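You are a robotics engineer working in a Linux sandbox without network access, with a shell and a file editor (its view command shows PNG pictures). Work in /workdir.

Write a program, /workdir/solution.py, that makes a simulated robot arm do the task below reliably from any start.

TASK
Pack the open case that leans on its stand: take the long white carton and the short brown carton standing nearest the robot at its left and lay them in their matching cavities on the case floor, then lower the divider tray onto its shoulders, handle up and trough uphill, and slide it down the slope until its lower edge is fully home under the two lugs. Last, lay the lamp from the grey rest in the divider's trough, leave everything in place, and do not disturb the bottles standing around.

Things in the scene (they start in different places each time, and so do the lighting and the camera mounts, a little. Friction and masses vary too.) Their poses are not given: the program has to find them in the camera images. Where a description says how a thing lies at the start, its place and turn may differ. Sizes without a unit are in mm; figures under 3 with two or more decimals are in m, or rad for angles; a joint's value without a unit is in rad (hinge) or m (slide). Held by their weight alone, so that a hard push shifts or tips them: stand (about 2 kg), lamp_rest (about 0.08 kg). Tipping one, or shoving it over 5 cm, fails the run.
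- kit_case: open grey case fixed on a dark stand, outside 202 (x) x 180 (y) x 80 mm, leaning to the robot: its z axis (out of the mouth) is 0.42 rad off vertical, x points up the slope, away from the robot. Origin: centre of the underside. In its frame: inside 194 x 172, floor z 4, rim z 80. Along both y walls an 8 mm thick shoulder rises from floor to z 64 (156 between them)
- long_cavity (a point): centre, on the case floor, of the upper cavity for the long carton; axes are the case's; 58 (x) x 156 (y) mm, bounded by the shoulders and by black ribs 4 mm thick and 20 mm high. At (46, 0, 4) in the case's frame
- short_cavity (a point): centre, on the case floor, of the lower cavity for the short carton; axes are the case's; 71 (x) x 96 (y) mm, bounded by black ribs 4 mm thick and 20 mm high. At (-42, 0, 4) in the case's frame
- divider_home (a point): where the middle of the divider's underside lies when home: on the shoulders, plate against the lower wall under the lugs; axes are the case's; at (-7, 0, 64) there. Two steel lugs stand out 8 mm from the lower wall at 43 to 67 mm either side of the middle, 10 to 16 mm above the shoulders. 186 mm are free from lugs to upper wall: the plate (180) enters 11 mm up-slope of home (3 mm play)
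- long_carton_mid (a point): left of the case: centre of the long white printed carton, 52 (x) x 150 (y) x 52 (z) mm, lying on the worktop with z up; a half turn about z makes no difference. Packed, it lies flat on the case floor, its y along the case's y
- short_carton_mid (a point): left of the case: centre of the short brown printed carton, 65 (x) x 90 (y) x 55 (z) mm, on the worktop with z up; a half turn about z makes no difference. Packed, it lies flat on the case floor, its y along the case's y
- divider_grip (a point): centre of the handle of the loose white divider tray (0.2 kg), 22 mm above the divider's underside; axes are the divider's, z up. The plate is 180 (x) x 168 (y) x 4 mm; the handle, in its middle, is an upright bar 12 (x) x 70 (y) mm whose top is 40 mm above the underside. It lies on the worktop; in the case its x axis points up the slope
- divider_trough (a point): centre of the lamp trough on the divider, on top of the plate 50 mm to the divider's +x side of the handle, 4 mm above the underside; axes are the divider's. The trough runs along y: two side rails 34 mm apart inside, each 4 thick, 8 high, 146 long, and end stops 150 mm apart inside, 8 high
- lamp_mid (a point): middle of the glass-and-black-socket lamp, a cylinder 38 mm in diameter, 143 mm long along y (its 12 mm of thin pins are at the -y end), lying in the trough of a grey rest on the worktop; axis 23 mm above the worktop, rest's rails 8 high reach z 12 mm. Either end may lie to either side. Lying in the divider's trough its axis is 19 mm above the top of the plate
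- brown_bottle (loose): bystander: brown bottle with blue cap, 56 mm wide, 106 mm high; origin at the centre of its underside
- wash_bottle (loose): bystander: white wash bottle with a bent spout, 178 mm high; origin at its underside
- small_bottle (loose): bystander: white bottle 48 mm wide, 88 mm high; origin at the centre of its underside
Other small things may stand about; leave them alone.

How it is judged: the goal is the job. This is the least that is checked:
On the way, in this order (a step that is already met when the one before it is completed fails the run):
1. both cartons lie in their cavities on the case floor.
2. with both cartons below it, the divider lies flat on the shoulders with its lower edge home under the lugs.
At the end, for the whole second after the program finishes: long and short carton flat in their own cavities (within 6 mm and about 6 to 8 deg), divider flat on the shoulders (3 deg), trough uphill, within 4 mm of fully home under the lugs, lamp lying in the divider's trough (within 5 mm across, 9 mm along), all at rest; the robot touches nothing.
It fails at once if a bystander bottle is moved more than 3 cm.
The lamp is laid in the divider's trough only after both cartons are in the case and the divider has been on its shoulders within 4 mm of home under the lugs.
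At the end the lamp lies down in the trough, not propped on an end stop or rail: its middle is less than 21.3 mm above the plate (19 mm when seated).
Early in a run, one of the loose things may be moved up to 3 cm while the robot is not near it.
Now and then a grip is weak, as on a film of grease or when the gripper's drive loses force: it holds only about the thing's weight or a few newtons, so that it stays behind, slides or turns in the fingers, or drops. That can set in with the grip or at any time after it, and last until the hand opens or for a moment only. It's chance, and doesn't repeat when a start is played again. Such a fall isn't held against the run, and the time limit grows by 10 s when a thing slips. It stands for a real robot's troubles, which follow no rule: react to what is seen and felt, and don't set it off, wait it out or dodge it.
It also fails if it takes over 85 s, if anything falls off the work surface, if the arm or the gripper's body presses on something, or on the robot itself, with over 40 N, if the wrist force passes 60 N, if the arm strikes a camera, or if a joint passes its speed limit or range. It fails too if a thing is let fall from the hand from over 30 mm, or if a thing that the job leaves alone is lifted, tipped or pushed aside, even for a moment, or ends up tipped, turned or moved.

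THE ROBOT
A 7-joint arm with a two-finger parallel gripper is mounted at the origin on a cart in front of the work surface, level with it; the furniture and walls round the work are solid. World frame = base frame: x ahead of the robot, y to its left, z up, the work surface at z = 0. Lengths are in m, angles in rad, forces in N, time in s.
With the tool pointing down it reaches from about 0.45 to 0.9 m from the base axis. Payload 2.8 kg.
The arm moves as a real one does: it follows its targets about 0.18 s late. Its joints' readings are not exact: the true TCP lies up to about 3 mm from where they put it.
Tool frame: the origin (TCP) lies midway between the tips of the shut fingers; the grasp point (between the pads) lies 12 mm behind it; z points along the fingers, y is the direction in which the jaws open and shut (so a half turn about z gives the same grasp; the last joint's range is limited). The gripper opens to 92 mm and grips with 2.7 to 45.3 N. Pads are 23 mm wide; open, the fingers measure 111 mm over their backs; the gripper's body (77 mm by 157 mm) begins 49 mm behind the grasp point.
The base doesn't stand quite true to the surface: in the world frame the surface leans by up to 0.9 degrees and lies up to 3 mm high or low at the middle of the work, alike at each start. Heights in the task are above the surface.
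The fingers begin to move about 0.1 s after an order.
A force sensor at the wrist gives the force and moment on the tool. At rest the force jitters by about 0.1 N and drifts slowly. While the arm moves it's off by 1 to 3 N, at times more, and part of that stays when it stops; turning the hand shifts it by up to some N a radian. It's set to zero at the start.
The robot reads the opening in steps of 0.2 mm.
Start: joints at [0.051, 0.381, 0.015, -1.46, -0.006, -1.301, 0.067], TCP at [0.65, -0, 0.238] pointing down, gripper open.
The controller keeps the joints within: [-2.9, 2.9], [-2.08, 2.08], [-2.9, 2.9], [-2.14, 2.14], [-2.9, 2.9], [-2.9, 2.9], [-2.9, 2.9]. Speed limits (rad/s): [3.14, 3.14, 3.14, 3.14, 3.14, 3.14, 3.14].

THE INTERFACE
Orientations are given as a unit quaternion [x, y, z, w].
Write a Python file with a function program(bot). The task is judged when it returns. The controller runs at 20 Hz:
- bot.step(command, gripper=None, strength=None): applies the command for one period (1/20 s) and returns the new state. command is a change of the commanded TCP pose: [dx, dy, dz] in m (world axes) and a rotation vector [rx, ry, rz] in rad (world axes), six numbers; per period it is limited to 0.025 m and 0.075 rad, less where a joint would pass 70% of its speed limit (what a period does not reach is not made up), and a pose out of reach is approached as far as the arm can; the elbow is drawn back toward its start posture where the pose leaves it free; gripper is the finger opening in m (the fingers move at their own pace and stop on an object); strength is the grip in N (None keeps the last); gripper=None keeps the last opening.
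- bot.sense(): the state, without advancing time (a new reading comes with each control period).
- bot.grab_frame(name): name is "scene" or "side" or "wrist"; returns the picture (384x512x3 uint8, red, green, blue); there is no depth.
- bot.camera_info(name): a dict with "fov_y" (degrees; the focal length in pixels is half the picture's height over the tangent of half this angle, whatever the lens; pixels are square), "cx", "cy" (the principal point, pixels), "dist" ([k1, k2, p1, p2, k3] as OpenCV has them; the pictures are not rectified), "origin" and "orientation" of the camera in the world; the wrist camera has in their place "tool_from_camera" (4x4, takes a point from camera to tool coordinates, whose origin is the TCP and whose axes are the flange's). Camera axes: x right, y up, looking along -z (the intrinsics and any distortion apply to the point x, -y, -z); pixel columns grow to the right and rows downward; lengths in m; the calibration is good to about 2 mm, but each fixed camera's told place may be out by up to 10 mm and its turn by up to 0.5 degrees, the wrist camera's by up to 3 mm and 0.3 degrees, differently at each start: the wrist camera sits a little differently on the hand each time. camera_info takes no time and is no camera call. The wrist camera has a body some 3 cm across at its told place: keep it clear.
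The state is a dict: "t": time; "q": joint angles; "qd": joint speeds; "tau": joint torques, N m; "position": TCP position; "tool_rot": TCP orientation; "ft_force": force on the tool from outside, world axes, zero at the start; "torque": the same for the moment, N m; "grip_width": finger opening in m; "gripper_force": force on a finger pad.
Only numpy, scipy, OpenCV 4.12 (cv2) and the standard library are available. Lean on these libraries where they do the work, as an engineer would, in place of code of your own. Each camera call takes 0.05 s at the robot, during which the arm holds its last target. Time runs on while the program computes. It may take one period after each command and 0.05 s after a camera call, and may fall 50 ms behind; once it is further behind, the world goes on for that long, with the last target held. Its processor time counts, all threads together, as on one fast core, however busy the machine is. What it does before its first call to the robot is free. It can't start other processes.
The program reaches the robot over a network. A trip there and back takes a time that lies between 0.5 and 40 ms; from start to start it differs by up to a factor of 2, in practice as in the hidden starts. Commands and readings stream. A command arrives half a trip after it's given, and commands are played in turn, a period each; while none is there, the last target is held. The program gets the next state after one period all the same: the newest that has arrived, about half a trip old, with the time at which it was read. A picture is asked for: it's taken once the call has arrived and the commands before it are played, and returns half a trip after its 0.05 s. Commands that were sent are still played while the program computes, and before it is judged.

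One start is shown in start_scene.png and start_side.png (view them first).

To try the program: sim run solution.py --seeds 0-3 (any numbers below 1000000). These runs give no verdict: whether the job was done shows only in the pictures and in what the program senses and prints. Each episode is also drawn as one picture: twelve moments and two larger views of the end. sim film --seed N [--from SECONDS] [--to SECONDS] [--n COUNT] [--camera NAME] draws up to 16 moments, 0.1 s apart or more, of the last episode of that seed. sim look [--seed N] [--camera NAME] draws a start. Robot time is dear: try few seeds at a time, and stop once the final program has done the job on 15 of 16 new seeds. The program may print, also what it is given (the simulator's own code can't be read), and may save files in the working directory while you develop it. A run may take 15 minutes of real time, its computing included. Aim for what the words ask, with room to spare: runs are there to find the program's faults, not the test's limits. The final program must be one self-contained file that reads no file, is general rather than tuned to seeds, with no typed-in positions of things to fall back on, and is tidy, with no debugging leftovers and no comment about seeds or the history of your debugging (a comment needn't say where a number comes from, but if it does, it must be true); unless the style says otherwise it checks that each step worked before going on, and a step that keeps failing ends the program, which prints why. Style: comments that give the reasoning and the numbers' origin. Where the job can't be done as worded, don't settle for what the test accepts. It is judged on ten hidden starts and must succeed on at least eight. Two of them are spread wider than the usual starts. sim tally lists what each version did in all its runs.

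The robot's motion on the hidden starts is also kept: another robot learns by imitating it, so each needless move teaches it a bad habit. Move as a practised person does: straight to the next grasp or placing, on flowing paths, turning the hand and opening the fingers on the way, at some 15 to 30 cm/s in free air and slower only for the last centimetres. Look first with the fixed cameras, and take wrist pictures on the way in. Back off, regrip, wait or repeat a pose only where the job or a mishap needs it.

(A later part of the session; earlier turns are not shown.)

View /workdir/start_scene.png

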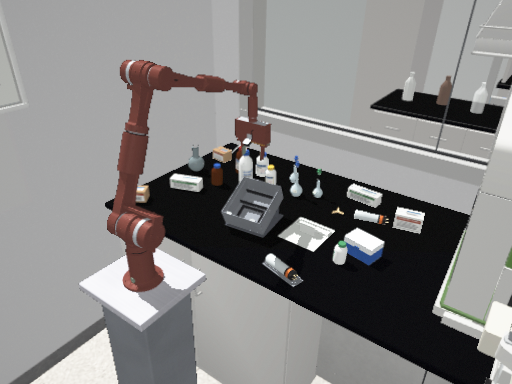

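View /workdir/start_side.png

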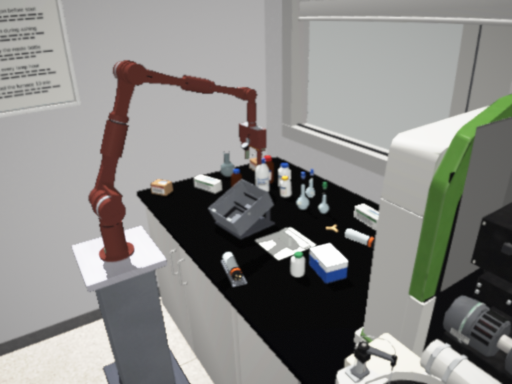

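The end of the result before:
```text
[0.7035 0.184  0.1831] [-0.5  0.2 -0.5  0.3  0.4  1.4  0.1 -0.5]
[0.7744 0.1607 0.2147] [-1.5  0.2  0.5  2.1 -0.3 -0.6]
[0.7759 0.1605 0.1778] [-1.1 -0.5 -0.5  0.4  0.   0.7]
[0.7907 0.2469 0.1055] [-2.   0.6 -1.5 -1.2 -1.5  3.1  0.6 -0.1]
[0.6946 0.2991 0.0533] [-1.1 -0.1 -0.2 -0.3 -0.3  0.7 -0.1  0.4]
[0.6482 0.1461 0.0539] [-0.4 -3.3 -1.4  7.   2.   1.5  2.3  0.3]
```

```bash
cd /workdir; python3 - <<'E'
s=open('/workdir/probe2.py').read().split("    h=np.pi/2")[0]+'''
    hold(1,0.0)
    go([.70,.10,.24],0,0,1,'a')
    go([.725,.125,.18],0,0,.8,'b')
    n=len(log)
    go([.725,.22,.18],0,0,2.5,'c')
    print([l[0]['ft_force'].round(1).tolist() for l in log[n::4]])
    go([.72,.16,.26],0,0,.8,'d')
    cv2.imwrite('pics/a.png',np.hstack([p[2] for p in pics[-3:]])[...,::-1])
'''
open('/workdir/probe5.py','w').write(s)
E
sim run probe5.py --seeds 7-7
```

View /workdir/pics/a.png

```text
seed 7: ran (8.98 s)
  peaks (forces smoothed over 0.04 s; joint_speed as a share of its limit): {'wrist_N': 0.87, 'joint_speed': 0.08}
  printed:
    [[0.3, -0.1, -0.1], [0.2, -0.0, -0.1], [-0.3, -0.3, -0.2], [-0.1, 0.0, -0.2], [-0.1, 0.2, -0.2], [0.1, -0.5, -0.2], [0.7, 0.2, -0.4], [-0.2, 0.1, 0.0], [-0.3, -0.1, 0.1], [-0.1, 0.2, 0.6], [-0.2, -0.4, -0.0], [0.2, 0.5, -0.2], [0.1, -0.2, -0.1], [0.1, 0.2, 0.1], [0.0, 0.0, 0.1]]
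seed 7 drawn, picture: /workdir/pics/film_20_7.png
1 run
```

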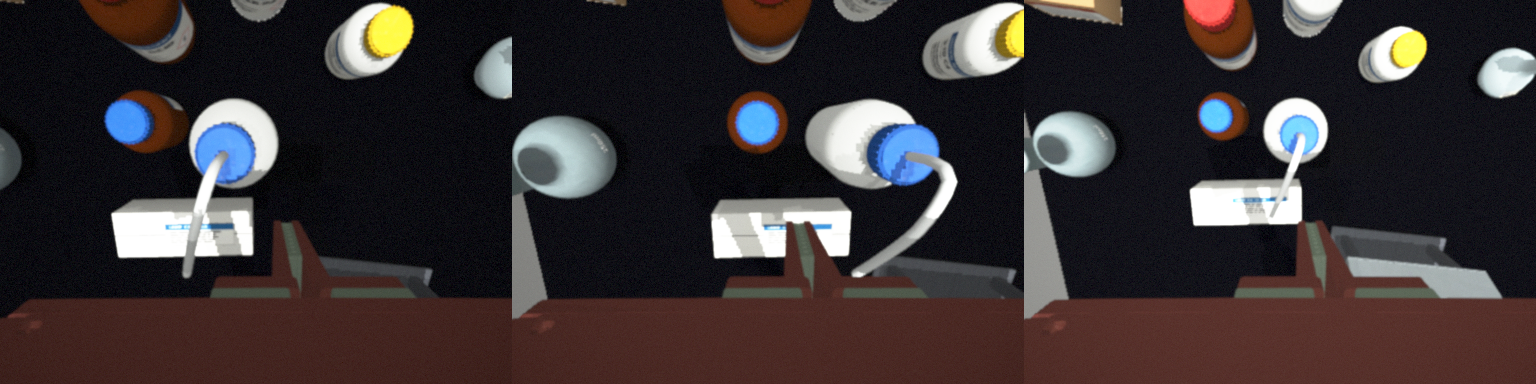

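```bash
cd /workdir; cat > p1_vision.py <<'E'
"""Pack the leaning case: two cartons, the divider tray, then the lamp.

Seeing: each thing is a wire model fitted to the edges in a picture. The fixed cameras
say where to head; the wrist camera corrects that on the way in. Before a thing goes in,
it and the case are measured with the same camera, so the mount's error cancels.
Moving: overlapping smooth strokes, so that corners are rounded and a correction
from the camera blends in without a stop. Every seating is ended by touch.
Lengths are in m, except in the shape tables, which are in mm like the task sheet.
"""
import time

import cv2
import numpy as np
from scipy.spatial.transform import Rotation as Rot

MM = 1e-3
X, Y, Z = np.eye(3)


class Mishap(Exception):
    """A step did not work, but may if it is tried again."""


# ---------------------------------------------------------------- geometry

def frame(p=(0, 0, 0), R=np.eye(3)):
    T = np.eye(4)
    T[:3, :3], T[:3, 3] = R, p
    return T


def turn(vector):
    return Rot.from_rotvec(vector).as_matrix()


def rotvec(R):
    return Rot.from_matrix(R).as_rotvec()


def inv(T):
    return frame(-T[:3, :3].T @ T[:3, 3], T[:3, :3].T)


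def apply(T, points):
    return np.asarray(points) @ T[:3, :3].T + T[:3, 3]


def nudged(T, d):
    """T shifted by d[:3] and turned about its own origin by d[3:], in world axes."""
    return frame(T[:3, 3] + d[:3], turn(d[3:]) @ T[:3, :3])


def difference(A, B):
    """The nudge that takes B to A."""
    return np.r_[A[:3, 3] - B[:3, 3], rotvec(A[:3, :3] @ B[:3, :3].T)]


def heading(T):
    return np.arctan2(T[1, 0], T[0, 0])


def wrap(angle):
    return (angle + np.pi) % (2 * np.pi) - np.pi


def grid(*axes):
    return np.stack(np.meshgrid(*axes, indexing="ij"), -1).reshape(-1, len(axes))


def span(half, step):
    n = round(half / step)
    return np.arange(-n, n + 1) * step


HALF_TURN = frame(R=turn(Z * np.pi))

# The worktop as the arm reads it: a plane through five fingertip touches. The
# base's lean is the same at each start, so this is a calibration of the cell.
TOP_SLOPE = np.array([-0.0115, -0.0047])
TOP_AT_BASE = 0.0113
LEVEL = turn([TOP_SLOPE[1], -TOP_SLOPE[0], 0])


def on_worktop(xy, yaw, height):
    return frame((*xy, TOP_AT_BASE + TOP_SLOPE @ xy + height), LEVEL @ turn(Z * yaw))


# ---------------------------------------------------------------- wire models

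# What is known of an edge's contrast: a LIGHT block is brighter than what lies behind
# it, a DARK one darker, and a TOP face is brighter than the wall that drops from it.
LIGHT, DARK, TOP = range(3)


class Blocks:
    """A thing made of boxes (lo, hi), with sample points along its telling edges."""

    def __init__(self, boxes):
        self.lo, self.hi = np.array(boxes, float).transpose(1, 0, 2) * MM
        self.corners = grid(*zip(self.lo.min(0), self.hi.max(0)))
        self.edges = np.zeros((0, 13))

    def add_edge(self, a, b, face1, face2, kind, step=5):
        a, b = np.array(a, float), np.array(b, float)
        length = np.linalg.norm(b - a)
        along = (b - a) / length
        # Corners are blurred, so the samples stop 2 mm short of them.
        at = np.linspace(2, length - 2, max(2, int(length / step)))
        rest = np.tile(np.r_[along, face1, face2, kind], (len(at), 1))
        self.edges = np.r_[self.edges, np.c_[(a + at[:, None] * along) * MM, rest]]

    def add_box_edges(self, box, kind, axes=(0, 1, 2), top_only=False, step=5):
        for k in axes:
            i, j = (k + 1) % 3, (k + 2) % 3
            for si, sj in grid((0, 1), (0, 1)):
                a = np.array(box[0], float)
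                a[i], a[j] = box[si][i], box[sj][j]
                b = a.copy()
                b[k] = box[1][k]
                if not top_only or a[2] == box[1][2]:
                    faces = np.eye(3)[i] * (2 * si - 1), np.eye(3)[j] * (2 * sj - 1)
                    self.add_edge(a, b, *faces, kind, step)

    def hides(self, points, eye):
        """Which points have a box between them and the eye (slab test)."""
        ray = (eye - points)[:, None] + 1e-12
        skin = 0.2 * MM  # so that a box does not hide its own edges
        a = (self.lo + skin - points[:, None]) / ray
        b = (self.hi - skin - points[:, None]) / ray
        near, far = np.minimum(a, b).max(2), np.maximum(a, b).min(2)
        return ((near < far) & (far > 0) & (near < 1)).any(1)

    def outline(self, eye):
        """Edge points seen from the eye, their tangents, and the way to the brighter side."""
        P, along, face1, face2 = (self.edges[:, k:k + 3] for k in (0, 3, 6, 9))
        kind = self.edges[:, 12:]
        sees1, sees2 = (((eye - P) * face).sum(1) > 0 for face in (face1, face2))
        wall = np.where(face1[:, 2:] > 0.5, face2, face1)
        bright = np.where(kind == TOP, -wall, np.where(kind == DARK, 1, -1) * (face1 + face2))
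        seen = np.where(kind[:, 0] == TOP, sees1 | sees2, sees1 ^ sees2)
        seen[seen] = ~self.hides(P[seen], eye)
        return P[seen], along[seen], bright[seen]


class LampShape(Blocks):
    """The lamp's outline; the steps along its axis were measured in wrist pictures."""

    SIDES = ((22, 66, 19, 1), (-26, 8, 17.3, 1), (-45, -34, 19, 1))  # y from, to, radius, bright
    RINGS = ((-28.6, 1), (-33.3, -1), (-46, 1))  # y, and the brighter way along the axis
    BAND_Y = -0.040

    def __init__(self):
        super().__init__([((-19, -60, -19), (19, 71.5, 19))])

    def outline(self, eye):
        facing = np.arctan2(eye[0], eye[2])
        rows = []

        def radial(angle):
            return X * np.sin(angle) + Z * np.cos(angle)

        for y0, y1, radius, _ in self.SIDES:
            graze = np.arccos(min(radius * MM / np.hypot(eye[0], eye[2]), 1))
            for out in (radial(facing - graze), radial(facing + graze)):
                rows += [np.r_[out * radius + Y * y, Y, -out] for y in np.arange(y0, y1, 3)]
        for angle in facing + span(0.9, 0.15):
            out, along = radial(angle), radial(angle + np.pi / 2)
            rows += [np.r_[out * 19 + Y * y, along, Y * way] for y, way in self.RINGS]
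            if eye[1] < 0.09:  # from further along, the end face shows and blurs this edge
                rows.append(np.r_[out * 17.5 + Y * 71, along, -Y])
        rows = np.array(rows)
        return rows[:, :3] * MM, rows[:, 3:6], rows[:, 6:]


def case_shape():
    hull = ((-101, -90, 0), (101, 90, 80))
    walls = [((-101, -90, 0), (101, 90, 4)),
             ((-101, -90, 0), (-97, 90, 80)), ((97, -90, 0), (101, 90, 80)),
             ((-101, -90, 0), (101, -86, 80)), ((-101, 86, 0), (101, 90, 80)),
             ((-97, -87, 0), (97, -78, 64)), ((-97, 78, 0), (97, 87, 64)),
             ((-98, -67, 74), (-89, -43, 80)), ((-98, 43, 74), (-89, 67, 80))]
    ribs = [((13, -78, 4), (17, 78, 24)), ((75, -78, 4), (79, 78, 24)),
            ((-81.5, -52, 4), (-77.5, 52, 24)), ((-6.5, -52, 4), (-2.5, 52, 24)),
            ((-81.5, -52, 4), (-2.5, -48, 24)), ((-81.5, 48, 4), (-2.5, 52, 24))]
    shape = Blocks(walls + ribs)
    shape.add_box_edges(hull, TOP, (0, 1), top_only=True)
    shape.add_box_edges(hull, LIGHT, (2,))
    for side in (-1, 1):
        for y, z in ((86 * side, 80), (78 * side, 64)):  # the rim's and the shoulder's inner edge
            shape.add_edge((-97, y, z), (97, y, z), Z, -side * Y, TOP)
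    shape.add_edge((97, -86, 80), (97, 86, 80), Z, -X, TOP)
    shape.add_edge((-97, -42, 80), (-97, 42, 80), Z, X, TOP)
    for rib in ribs:
        shape.add_box_edges(rib, DARK, (np.argmax(np.subtract(rib[1], rib[0])),), step=8)
    return shape


def carton_shape(*size):
    box = (-np.array(size) / 2, np.array(size) / 2)
    shape = Blocks([box])
    shape.add_box_edges(box, LIGHT, step=4)
    return shape


def divider_shape():
    """Origin in the middle of the underside. All is white, so only the plate's rim is fitted."""
    plate = ((-90, -84, 0), (90, 84, 4))
    shape = Blocks([plate, ((-6, -35, 4), (6, 35, 40)), ((29, -79, 4), (71, 79, 12))])
    shape.add_box_edges(plate, LIGHT, (0, 1), step=4)
    return shape


def hand_boxes(opening):
    """Fingers, their slides and the body, in mm in the tool frame, as the wrist camera shows them."""
    w = opening / MM / 2
    boxes = [((-38.5, -78.5, -130), (38.5, 78.5, -61))]
    for side in (-1, 1):
        for thick, z0, z1 in ((9.5, -56, 0), (35, -62, -56)):
            y0, y1 = sorted((side * w, side * (w + thick)))
            boxes.append(((-11.5, y0, z0), (11.5, y1, z1)))
    return boxes


# ---------------------------------------------------------------- pictures

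def sample(image, uv):
    return cv2.remap(image, uv.astype(np.float32), None, cv2.INTER_LINEAR)


class View:
    """One undistorted picture and the pose of the camera that took it."""

    def __init__(self, rgb, info, tool=None, opening=None, pace=lambda: None):
        self.tool, self.pace = tool, pace  # pace() keeps the arm going during long sums
        if tool is None:
            pose = frame(info["origin"], Rot.from_quat(info["orientation"]).as_matrix())
        else:
            pose = tool @ info["tool_from_camera"]
        self.pose = pose @ np.diag([1.0, -1, -1, 1])  # to OpenCV's axes
        self.eye = pose[:3, 3]
        self.focal = rgb.shape[0] / 2 / np.tan(np.radians(info["fov_y"]) / 2)
        self.centre = np.array([info["cx"], info["cy"]])
        K = np.array([[self.focal, 0, info["cx"]], [0, self.focal, info["cy"]], [0, 0, 1]])
        self.rgb = cv2.undistort(rgb, K, np.asarray(info["dist"])).astype(np.float32)
        self.grey = cv2.GaussianBlur(self.rgb @ np.float32([1 / 3] * 3), (0, 0), 0.6)
        self.free = np.zeros(self.grey.shape, np.uint8)  # 1 where the scene can be seen
        self.free[5:-5, 6:-6] = 1
        if tool is not None:
            boxes = hand_boxes(opening)
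            self.free[int(self.project(apply(tool, (0.0385, 0, -0.061)))[1]) - 6:] = 0
            for box in boxes[1:]:
                self.blank(apply(tool, grid(*zip(*box)) * MM), margin=7)

    def project(self, points):
        q = (points - self.eye) @ self.pose[:3, :3]
        return q[..., :2] / np.maximum(q[..., 2:], 0.01) * self.focal + self.centre

    def on_plane(self, uv, z):
        ray = self.pose[:3, :3] @ np.r_[(uv - self.centre) / self.focal, 1]
        return self.eye + ray * (z - self.eye[2]) / ray[2]

    def blank(self, points, margin):
        hull = cv2.convexHull(self.project(points).round().astype(np.int32))
        cv2.fillConvexPoly(self.free, hull, 0)
        cv2.polylines(self.free, [hull], True, 0, 2 * margin)

    def slopes(self, blur):
        """Brightness gradients, squashed so that an edge in shadow counts like one in light."""
        smooth = cv2.GaussianBlur(np.sqrt(self.grey + 10), (0, 0), blur)
        gx, gy = (cv2.Sobel(smooth, -1, *order, scale=1 / 8) for order in ((1, 0), (0, 1)))
        scale = self.free / (cv2.magnitude(gx, gy) + 0.3 / blur)
        return cv2.merge([gx * scale, gy * scale])

    def edge_points(self, shape, T, others=()):
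        """Outline points in the thing's frame, their pixels, the pixel normals toward
        the brighter side, and which of them neither the hand nor another thing hides."""
        P, along, bright = shape.outline(apply(inv(T), self.eye))
        world = apply(T, P)
        uv = self.project(world)
        tangent = self.project(apply(T, P + along * MM)) - uv
        normal = tangent[:, ::-1] * (1, -1) / (np.linalg.norm(tangent, axis=1)[:, None] + 1e-9)
        normal[((self.project(apply(T, P + bright * MM)) - uv) * normal).sum(1) < 0] *= -1
        seen = sample(self.free, uv[None])[0] > 0
        for other, pose in others:
            seen[seen] = ~other.hides(apply(inv(pose), world[seen]), apply(inv(pose), self.eye))
        return P, uv, normal, seen

    def nearest_edges(self, uv, normal, reach):
        """Offset (pixels along the normal) to the likeliest rising edge, and a weight for it."""
        s = span(reach + 1, 0.5)
        grey = sample(self.grey, uv[:, None] + normal[:, None] * s[:, None])
        rise = grey[:, 2:] - grey[:, :-2]
        before, here, after = rise[:, :-2], rise[:, 1:-1], rise[:, 2:]
        s = s[2:-2]
        contrast = np.minimum(here / np.sqrt(grey[:, 2:-2] + 10), 4)
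        score = contrast * ((here >= before) & (here > after)) * np.exp(-0.5 * (s / reach) ** 2)
        best = np.arange(len(uv)), score.argmax(1)
        bend = np.minimum(before[best] - 2 * here[best] + after[best], -1e-6)
        offset = s[best[1]] + np.clip(0.25 * (before[best] - after[best]) / bend, -0.5, 0.5)
        return offset, np.clip((score[best] - 0.3) / 0.7, 0, 1)  # under 0.3 is pixel noise


class Match:
    """A fitted pose. agree: share of the visible outline that lies on edges in the
    picture; seen: share of the outline that is visible."""

    def __init__(self, pose=None, agree=0.0, seen=0.0):
        self.pose, self.agree, self.seen = pose, agree, seen
        self.merit = agree * min(1, seen / 0.6)


def best_of(matches):
    return max(matches, key=lambda match: match.merit, default=Match())


def fit(view, shape, T, spread, others=(), reaches=(4, 3, 2), axes=np.eye(3), prior=None):
    """Robust Gauss-Newton fit of the outline to the picture's edges. spread says how far
    the pose may be from the prior (shifts, then turns, along the given axes)."""
    prior = T if prior is None else prior
    basis = np.kron(np.eye(2), axes)
    stiffness = basis @ np.diag(1 / np.square(spread)) @ basis.T
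    for reach in reaches:
        P, uv, normal, seen = view.edge_points(shape, T, others)
        if seen.sum() < 12:
            return Match(T)
        P, uv, normal = P[seen], uv[seen], normal[seen]
        offset, weight = view.nearest_edges(uv, normal, reach)
        found = (uv * normal).sum(1) + offset
        for tolerance in (0.6 * reach, 0.35 * reach, 0.25 * reach):
            world = apply(T, P)
            at = (view.project(world) * normal).sum(1)
            shifted = view.project(world[:, None] + 1e-5 * np.eye(3))
            slope = ((shifted * normal[:, None]).sum(2) - at[:, None]) / 1e-5
            J = np.c_[slope, np.cross(world - T[:3, 3], slope)]
            miss = found - at
            w = 0.5 * weight / (1 + (miss / tolerance) ** 2)  # 0.5: neighbours err alike
            pull = J.T @ (w * miss) + stiffness @ difference(prior, T)
            T = nudged(T, np.linalg.solve(J.T @ (J * w[:, None]) + stiffness, pull))
        view.pace()
    return Match(T, np.mean((np.abs(miss) < 1.2) & (weight > 0.2)), seen.mean())


def search(view, shape, poses, shifts, blur, others=(), keep=1):
    """Try each pose at each world shift; return those whose outlines lie best on edges."""
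    slopes = view.slopes(blur)
    moved = (shifts @ view.pose[:3, :3]).astype(np.float32)
    ranked = []
    for T in poses:
        P, _, normal, _ = view.edge_points(shape, T)
        world = apply(T, P)
        clear = np.ones(len(P), bool)
        for other, pose in others:
            clear &= ~other.hides(apply(inv(pose), world), apply(inv(pose), view.eye))
        pick = np.flatnonzero(clear)[::max(1, clear.sum() // 70)]  # 70 points tell enough
        if len(pick) < 8:
            continue
        q = ((world[pick] - view.eye) @ view.pose[:3, :3]).astype(np.float32) + moved[:, None]
        uv = q[..., :2] * (view.focal / np.maximum(q[..., 2:], 0.01)) + view.centre.astype(np.float32)
        score = sample(slopes, uv).reshape(len(shifts), -1) @ normal[pick].ravel() / len(pick)
        ranked.append((score.max(), frame(T[:3, 3] + shifts[score.argmax()], T[:3, :3])))
        view.pace()
    return [T for _, T in sorted(ranked, key=lambda item: -item[0])[:keep]]


def flat_shifts(half, step):
    return grid(span(half, step), span(half, step), [0]) @ LEVEL.T


# Colour tests by channel ratios, which hold in light and in shadow.

def is_white(rgb):
    low, high = rgb.min(-1), rgb.max(-1)
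    return (low > 95) & (low > 0.75 * high)


def is_brown(rgb):
    r, g, b = np.moveaxis(rgb, -1, 0)
    return (r > 70) & (g > 0.62 * r) & (g < 0.93 * r) & (b < 0.72 * r)


def is_orange(rgb):
    r, g, b = np.moveaxis(rgb, -1, 0)
    return (r > 90) & (g > 0.33 * r) & (g < 0.68 * r) & (b < 0.36 * r)


def is_blue(rgb):
    r, g, b = np.moveaxis(rgb, -1, 0)
    return (b > 70) & (r < 0.5 * b) & (g < 0.8 * b)


# ---------------------------------------------------------------- the things

class Thing:
    """rest: height of its origin over what it lies on. mark: where its telling colour is,
    and how wide. width: between the jaws. tip: fingertips' height over the origin."""

    def __init__(self, name, shape, rest, colour, mark, mark_size, width, tip, opening, strength):
        self.name, self.shape, self.rest = name, shape, rest
        self.colour, self.mark, self.mark_size = colour, np.array(mark), mark_size
        self.width, self.tip, self.opening, self.strength = width, tip, opening, strength
        self.pose = None  # in the world, while it is not held
        self.in_hand = None  # in the tool frame, while it is


CASE = case_shape()
CASE_LEAN = 0.42
CASE_HEIGHT = 0.054  # of its origin over the worktop: the stand, measured with the wrist camera
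RIM = 0.080
ON_WORKTOP = (0.02, 0.02, 0.003, 0.006, 0.006, 0.2)  # 3 mm, 0.3 degrees: the camera mount's error

# Where to look, as (x from, to, y from, to): the part of the worktop within the arm's reach.
WORKTOP = (0.26, 0.78, -0.55, 0.52)


def case_at(xy, yaw):
    return on_worktop(xy, yaw, CASE_HEIGHT) @ frame(R=turn(-Y * CASE_LEAN))


def find_case_afar(view):
    """Sweep the middle of the worktop in a fixed camera's picture; 8 mm is 2 pixels there."""
    poses = [case_at((0.58, 0.02), yaw) for yaw in span(0.5, 0.1)]
    found = search(view, CASE, poses, flat_shifts(0.2, 0.008), 1.2, keep=2)
    return best_of(fit(view, CASE, T, ON_WORKTOP, reaches=(3, 2)) for T in found)


def find_case_near(view, guess, others=()):
    """6 cm covers the fixed camera's error (3 cm on the worktop) and a 3 cm shove."""
    poses = [case_at(guess[:2, 3], heading(guess) + yaw) for yaw in span(0.12, 0.04)]
    found = search(view, CASE, poses, flat_shifts(0.06, 0.003), 1.5, others, keep=2)
    return best_of(fit(view, CASE, T, ON_WORKTOP, others) for T in found)


def colour_spots(view, thing, zone, others, count=3):
    """The places in the zone where the thing's colour is densest, best first."""
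    cell = 0.005
    xs, ys = np.arange(zone[0], zone[1], cell), np.arange(zone[2], zone[3], cell)
    xy = grid(xs, ys)
    points = np.c_[xy, TOP_AT_BASE + xy @ TOP_SLOPE + thing.rest + thing.mark[2]]
    uv = view.project(points).reshape(len(xs), len(ys), 2)
    hit = (thing.colour(sample(view.rgb, uv)) & (sample(view.free, uv) > 0)).ravel()
    for other, pose in others:
        hull = Blocks([other.corners[[0, -1]] / MM])
        hit[hit] = ~hull.hides(apply(inv(pose), points[hit]), apply(inv(pose), view.eye))
    density = cv2.GaussianBlur(hit.reshape(uv.shape[:2]).astype(np.float32), (0, 0),
                               thing.mark_size / 3 / cell).ravel()
    spots = []
    while len(spots) < count and density.max() > 0.12:
        spots.append(xy[density.argmax()])
        density[np.linalg.norm(xy - spots[-1], axis=1) < max(thing.mark_size, 0.05)] = 0
    return spots


def find_on_worktop(view, thing, zone, others):
    """Colour says roughly where; the outline then has to fit, at whatever turn."""
    symmetric = not thing.mark[:2].any()
    yaws = np.arange(-np.pi / 2, np.pi / 2 if symmetric else 1.5 * np.pi, np.pi / 20)
    matches = []
    for spot in colour_spots(view, thing, zone, others):
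        pixel = np.linalg.norm(view.eye - (*spot, 0)) / view.focal
        step = max(0.004, 1.5 * pixel)
        poses = [on_worktop(spot, yaw, thing.rest) @ frame(-thing.mark * (1, 1, 0)) for yaw in yaws]
        shifts = flat_shifts(0.6 * thing.mark_size, step)
        for T in search(view, thing.shape, poses, shifts, 0.7 * step / pixel, others, keep=2):
            reaches = (2, 2) if view.tool is None else (6, 4, 3, 2)
            matches.append(fit(view, thing.shape, T, ON_WORKTOP, others, reaches))
        if best_of(matches).merit > 0.85:
            break
    return best_of(matches)


def trough_side(view, T):
    """Positive if the trough is on the +x side of a divider at T: its outer rail and end
    stops show as thin dark lines, and the plate's other half is bare."""
    lines = cv2.morphologyEx(np.log(view.grey + 10), cv2.MORPH_BLACKHAT, np.ones((7, 7))) * view.free
    rail = grid(span(0.06, 0.004), np.arange(0.063, 0.076, MM))[:, ::-1].reshape(31, -1, 2)
    stop = grid(np.arange(0.036, 0.066, 0.004), np.arange(0.071, 0.081, MM)).reshape(8, -1, 2)

    def darkness(side):
        across = [sample(lines, view.project(apply(T, np.insert(xy * flip, 2, 0.008, axis=2)))).max(1)
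                  for xy, flip in ((rail, (side, 1)), (stop, (side, 1)), (stop, (side, -1)))]
        return np.median(np.concatenate(across))

    return darkness(1) - darkness(-1)


def find_bottles(view):
    """The tall bottles by their blue caps, as (x, y, radius, height). A cap's size in the
    picture tells the wash bottle's (top at 178 mm) from the brown one's (106 mm)."""
    mask = cv2.morphologyEx(is_blue(view.rgb).astype(np.uint8) * view.free, cv2.MORPH_CLOSE, np.ones((11, 11)))
    bottles = []
    for contour in cv2.findContours(mask, cv2.RETR_EXTERNAL, cv2.CHAIN_APPROX_NONE)[0]:
        centre, size, _ = cv2.minAreaRect(contour)
        centre = np.array(centre)
        if min(size) < 18 or max(size) > 1.8 * min(size):  # print on a label
            continue
        for radius, height, cap in ((0.034, 0.178, 0.032), (0.028, 0.106, 0.032)):
            top = view.on_plane(centre, height - 0.005)
            depth = (top - view.eye) @ view.pose[:3, 2]
            if 0.85 < min(size) * depth / view.focal / cap < 1.25:
                bottles.append((top[0], top[1], radius, height))
    return bottles
E
cat > things.txt <<'E'
def make_things():
    return (Thing("long carton", carton_shape(52, 150, 52), 0.026, is_white, (0, 0, 0.02), 0.07, 0.052, 0.003, 0.076, 22),
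            Thing("short carton", carton_shape(65, 90, 55), 0.0275, is_brown, (0, 0, 0.02), 0.065, 0.065, 0.003, 0.088, 22),
            Thing("divider", divider_shape(), 0, is_white, (0, 0, 0.004), 0.11, 0.012, 0.014, 0.034, 35),
            Thing("lamp", LampShape(), 0.023, is_orange, (0, LampShape.BAND_Y, 0.012), 0.025, 0.038, -0.007, 0.06, 20))
E
cat > t2.py <<'E'
exec(open('p1_vision.py').read());exec(open('things.txt').read())
import pickle
cv2.setNumThreads(1)
np.set_printoptions(precision=3,suppress=True,linewidth=200)
def sv(n,im): cv2.imwrite('pics/'+n+'.png',im[...,::-1])
def tool_pose(s): return frame(s['position'], Rot.from_quat(s['tool_rot']).as_matrix())
def draw(view, items, z=1):
    im = cv2.resize((view.rgb*(.6+.4*view.free[...,None])).astype('u1'), None, fx=z, fy=z, interpolation=cv2.INTER_CUBIC)
    for sh, T in items:
        if T is None: continue
        _,uv,_,s=view.edge_points(sh, T)
        for u in uv[s]: cv2.circle(im, tuple(((u + .5) * z - .5).round().astype(int)), 1 if z>1 else 0, (0, 255, 0), -1)
    return im
def show(m): return 'none' if m.pose is None else '%s %5.2f a%.2f s%.2f'%(m.pose[:2,3],heading(m.pose),m.agree,m.seen)
if __name__=='__main__':
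  TH=make_things();o=[]
  for i in range(12):
    d=pickle.load(open(f'd/start{i}.pkl','rb'));print('seed',i)
    for v in (View(*d['scene']),View(*d['side']),View(*d['wrist'],tool_pose(d['s']),.0915)):
        t=time.process_time()
        c=find_case_afar(v) if v.tool is None else find_case_near(v,c0.pose)
        if v.tool is None and v.eye[0]<-.5: c0=c
        tc=time.process_time()-t;cy=c.pose[1,3];it=[(CASE,c.pose)];s=show(c)
        for k,th in enumerate(TH):
            m=find_on_worktop(v,th,(.26,.75,cy+.1,.52) if k<2 else (.26,.72,-.55,cy-.08),it[:1]);it.append((th.shape,m.pose));s+=' | '+show(m)
        print(s,'%.2f %.2f'%(tc,time.process_time()-t), '' if v.tool is None else (np.array(find_bottles(v)).round(3).tolist(),it[3][1] is not None and round(float(trough_side(v,it[3][1])),3)))
        if c is c0:o.append(draw(v,it,2)[250:620,200:850])
  sv('a',np.vstack([np.hstack(o[i*3:i*3+3]) for i in range(4)]))
E
OMP_NUM_THREADS=1 python3 t2.py
```

View /workdir/pics/a.png

```text
seed 0
[ 0.666 -0.09 ] -0.20 a0.77 s1.00 | [0.636 0.247]  0.16 a1.00 s1.00 | [0.326 0.563] -0.81 a0.35 s1.00 | [ 0.543 -0.395]  0.14 a1.00 s1.00 | [ 0.394 -0.227] -0.15 a0.77 s1.00 0.16 0.65 
[ 0.649 -0.1  ] -0.20 a0.65 s1.00 | [0.353 0.552] -1.54 a0.38 s1.00 | [0.417 0.314] -0.20 a1.00 s1.00 | [ 0.531 -0.398]  0.14 a0.82 s1.00 | [ 0.384 -0.224] -0.19 a0.68 s1.00 0.16 0.75 
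[ 0.669 -0.083] -0.20 a0.90 s0.62 | [0.633 0.248]  0.16 a1.00 s0.88 | none | [ 0.635 -0.273] -0.51 a0.88 s0.15 | none 0.09 0.37 ([[0.736, 0.065, 0.034, 0.178]], 0.003)
seed 1
[ 0.638 -0.054]  0.18 a0.81 s1.00 | [0.63  0.185] -0.25 a1.00 s0.93 | [0.474 0.281] -0.33 a1.00 s1.00 | [ 0.586 -0.322] -0.15 a1.00 s1.00 | [ 0.375 -0.34 ]  0.12 a0.96 s1.00 0.16 0.59 
[ 0.629 -0.08 ]  0.17 a0.60 s1.00 | [0.225 0.549]  1.17 a0.38 s1.00 | [0.468 0.252] -0.32 a1.00 s1.00 | [ 0.577 -0.343] -0.15 a0.90 s1.00 | [ 0.373 -0.355]  0.13 a0.82 s1.00 0.17 0.61 
[ 0.638 -0.052]  0.17 a0.86 s0.50 | [0.63  0.183] -0.26 a1.00 s0.75 | none | [ 0.609 -0.225] -0.29 a0.26 s0.19 | none 0.10 0.42 ([[0.779, 0.119, 0.034, 0.178]], 0.026)
seed 2
[ 0.637 -0.032] -0.16 a0.77 s1.00 | [0.553 0.352] -0.35 a1.00 s1.00 | [0.395 0.465] -0.00 a0.77 s1.00 | [ 0.515 -0.377]  0.19 a1.00 s1.00 | [ 0.395 -0.185]  0.20 a0.89 s1.00 0.18 0.71 
[ 0.652 -0.021] -0.18 a0.55 s1.00 | [0.602 0.464] -0.32 a0.68 s1.00 | [0.402 0.469] -0.02 a0.83 s1.00 | [ 0.528 -0.374]  0.18 a0.95 s1.00 | [ 0.411 -0.174]  0.24 a0.80 s1.00 0.14 0.50 
[ 0.644 -0.04 ] -0.17 a0.90 s0.54 | [0.703 0.351] -1.19 a0.55 s0.48 | none | none | none 0.07 0.33 ([], False)
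seed 3
[0.558 0.057]  0.05 a0.82 s1.00 | [0.745 0.497]  0.08 a0.50 s1.00 | [0.438 0.263]  0.07 a0.98 s1.00 | [ 0.617 -0.182] -0.08 a1.00 s1.00 | [ 0.35  -0.259] -0.27 a0.89 s1.00 0.12 0.39 
[0.562 0.03 ]  0.02 a0.58 s1.00 | [0.23  0.536]  1.20 a0.41 s1.00 | [0.445 0.234]  0.11 a0.98 s0.88 | [ 0.617 -0.201] -0.09 a1.00 s1.00 | [ 0.355 -0.273] -0.27 a0.79 s1.00 0.12 0.40 
[0.616 0.11 ]  0.05 a0.18 s0.35 | [0.71  0.259] -0.84 a0.45 s0.52 | none | [ 0.625 -0.183] -0.09 a1.00 s0.59 | none 0.08 0.33 ([[0.782, 0.155, 0.034, 0.178]], 0.089)
seed 4
[0.57  0.053] -0.15 a0.83 s1.00 | [0.529 0.435]  0.25 a1.00 s1.00 | [0.353 0.285] -0.10 a1.00 s1.00 | [ 0.565 -0.192]  0.19 a1.00 s1.00 | [ 0.36  -0.228]  0.04 a0.73 s1.00 0.14 0.45 
[0.572 0.039] -0.16 a0.66 s1.00 | [0.527 0.468]  0.18 a0.61 s1.00 | [0.358 0.276] -0.08 a1.00 s1.00 | [ 0.566 -0.205]  0.18 a1.00 s1.00 | [ 0.365 -0.227] -0.04 a0.68 s1.00 0.12 0.37 
[0.589 0.055] -0.17 a0.92 s0.20 | [0.743 0.197] -1.43 a0.28 s0.87 | none | [ 0.581 -0.194]  0.18 a1.00 s0.45 | none 0.05 0.40 ([[0.767, 0.12, 0.034, 0.178]], 0.172)
seed 5
[0.623 0.114] -0.08 a0.80 s1.00 | [0.514 0.553] -0.97 a0.39 s1.00 | [0.546 0.447] -0.02 a0.91 s1.00 | [ 0.598 -0.179] -0.03 a1.00 s1.00 | [ 0.419 -0.289]  0.01 a0.68 s1.00 0.10 0.37 
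[0.45  0.187] -0.39 a0.28 s1.00 | [0.333 0.579] -1.55 a0.38 s1.00 | [0.553 0.474] -0.34 a0.82 s0.27 | [ 0.602 -0.173] -0.05 a1.00 s1.00 | [ 0.449 -0.258] -0.11 a0.68 s1.00 0.10 0.33 
[0.645 0.122] -0.09 a0.75 s0.50 | none | none | [ 0.61  -0.179] -0.05 a1.00 s0.54 | none 0.06 0.15 ([], 0.104)
seed 6
[0.59  0.064] -0.04 a0.84 s1.00 | [0.465 0.406] -0.19 a1.00 s1.00 | [0.621 0.258] -0.20 a0.98 s0.52 | [ 0.562 -0.209] -0.18 a1.00 s1.00 | [ 0.35  -0.335] -0.28 a0.82 s1.00 0.09 0.32 
[0.594 0.054] -0.05 a0.64 s1.00 | [0.504 0.495] -0.24 a0.52 s1.00 | [0.597 0.253] -0.94 a0.85 s0.32 | [ 0.562 -0.216] -0.19 a1.00 s1.00 | [ 0.355 -0.326] -0.29 a0.71 s1.00 0.10 0.39 
[0.587 0.051] -0.05 a0.93 s0.17 | [0.632 0.219]  0.22 a0.78 s0.50 | [0.62  0.243]  0.22 a0.88 s0.49 | [ 0.555 -0.223] -0.19 a1.00 s0.40 | none 0.06 0.42 ([[0.771, 0.147, 0.034, 0.178]], 0.069)
seed 7
[0.502 0.001] -0.12 a0.85 s1.00 | [0.766 0.49 ] -0.29 a0.49 s1.00 | [0.405 0.426] -0.11 a0.96 s1.00 | [ 0.538 -0.394]  0.19 a1.00 s1.00 | [ 0.374 -0.303] -0.29 a0.74 s1.00 0.10 0.35 
[0.5   0.006] -0.12 a0.75 s1.00 | [0.743 0.521]  0.12 a0.53 s0.92 | [0.398 0.432] -0.08 a0.94 s1.00 | [ 0.54  -0.386]  0.21 a0.90 s1.00 | [ 0.379 -0.291] -0.23 a0.79 s1.00 0.11 0.34 
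[ 0.542 -0.021]  0.12 a0.00 s0.00 | [0.67  0.223]  0.02 a0.99 s1.00 | none | [ 0.557 -0.394] -1.39 a1.00 s0.14 | none 0.05 0.20 ([], 0.0)
seed 8
[0.568 0.021]  0.13 a0.82 s1.00 | [0.785 0.503] -0.16 a0.48 s1.00 | [0.622 0.304] -0.39 a1.00 s1.00 | [ 0.599 -0.28 ] -0.10 a1.00 s1.00 | [ 0.426 -0.35 ] -0.02 a0.73 s1.00 0.10 0.30 
[ 0.553 -0.005]  0.11 a0.66 s1.00 | [0.365 0.527] -1.53 a0.38 s1.00 | [0.603 0.278] -0.42 a0.98 s0.57 | [ 0.579 -0.299] -0.10 a1.00 s1.00 | [ 0.413 -0.365] -0.03 a0.82 s1.00 0.10 0.31 
[0.622 0.051]  0.10 a0.23 s0.41 | [0.634 0.338] -0.37 a0.79 s0.37 | [0.617 0.312] -0.38 a1.00 s0.43 | [ 0.586 -0.277] -0.11 a1.00 s0.35 | none 0.06 0.39 ([], 0.088)
seed 9
[ 0.601 -0.015]  0.11 a0.82 s1.00 | [0.337 0.407]  0.14 a0.66 s1.00 | [0.552 0.411] -0.02 a1.00 s1.00 | [ 0.513 -0.327] -0.08 a1.00 s1.00 | [ 0.35  -0.229]  0.07 a0.83 s1.00 0.09 0.36 
[ 0.581 -0.027]  0.11 a0.73 s1.00 | [0.341 0.493]  0.20 a0.48 s1.00 | [0.528 0.395] -0.01 a0.96 s1.00 | [ 0.495 -0.334] -0.08 a0.93 s1.00 | [ 0.335 -0.223] -0.03 a0.64 s1.00 0.10 0.33 
[ 0.602 -0.027]  0.11 a1.00 s0.30 | none | none | [ 0.522 -0.233] -0.08 a0.47 s0.21 | none 0.06 0.15 ([[0.784, 0.122, 0.034, 0.178], [0.806, 0.158, 0.028, 0.106]], 0.0)
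seed 10
[0.619 0.043] -0.14 a0.64 s1.00 | [0.607 0.351]  0.20 a1.00 s1.00 | [0.354 0.397]  1.56 a0.40 s1.00 | [ 0.599 -0.204] -0.15 a1.00 s1.00 | [ 0.399 -0.256] -0.35 a0.61 s1.00 0.10 0.31 
[0.6   0.049] -0.14 a0.50 s1.00 | [0.753 0.539]  0.13 a0.48 s1.00 | [0.352 0.388]  0.40 a0.90 s1.00 | [ 0.58 -0.2 ] -0.15 a1.00 s1.00 | none 0.10 0.25 
[0.605 0.036] -0.16 a0.56 s0.32 | [0.59  0.337]  0.20 a1.00 s0.35 | none | [ 0.585 -0.21 ] -0.15 a1.00 s0.47 | none 0.06 0.60 ([[0.726, 0.258, 0.028, 0.106], [0.782, 0.15, 0.034, 0.178]], 0.095)
seed 11
[0.481 0.085] -0.18 a0.71 s1.00 | [0.746 0.484] -0.31 a0.56 s1.00 | [0.507 0.32 ]  0.07 a0.85 s0.67 | [ 0.584 -0.26 ]  0.07 a1.00 s1.00 | [ 0.386 -0.231]  0.36 a0.94 s1.00 0.13 0.49 
[0.487 0.009] -0.21 a0.29 s1.00 | [0.431 0.462]  0.08 a0.53 s1.00 | [0.699 0.315] -0.51 a0.52 s0.61 | [ 0.609 -0.244]  0.06 a1.00 s1.00 | [ 0.411 -0.209]  0.40 a0.84 s1.00 0.13 0.58 
[0.538 0.055] -0.26 a0.00 s0.00 | [0.666 0.256] -0.89 a0.39 s0.90 | none | [ 0.605 -0.256]  0.06 a1.00 s0.45 | none 0.07 0.75 ([[0.763, 0.147, 0.034, 0.178]], 0.279)
```

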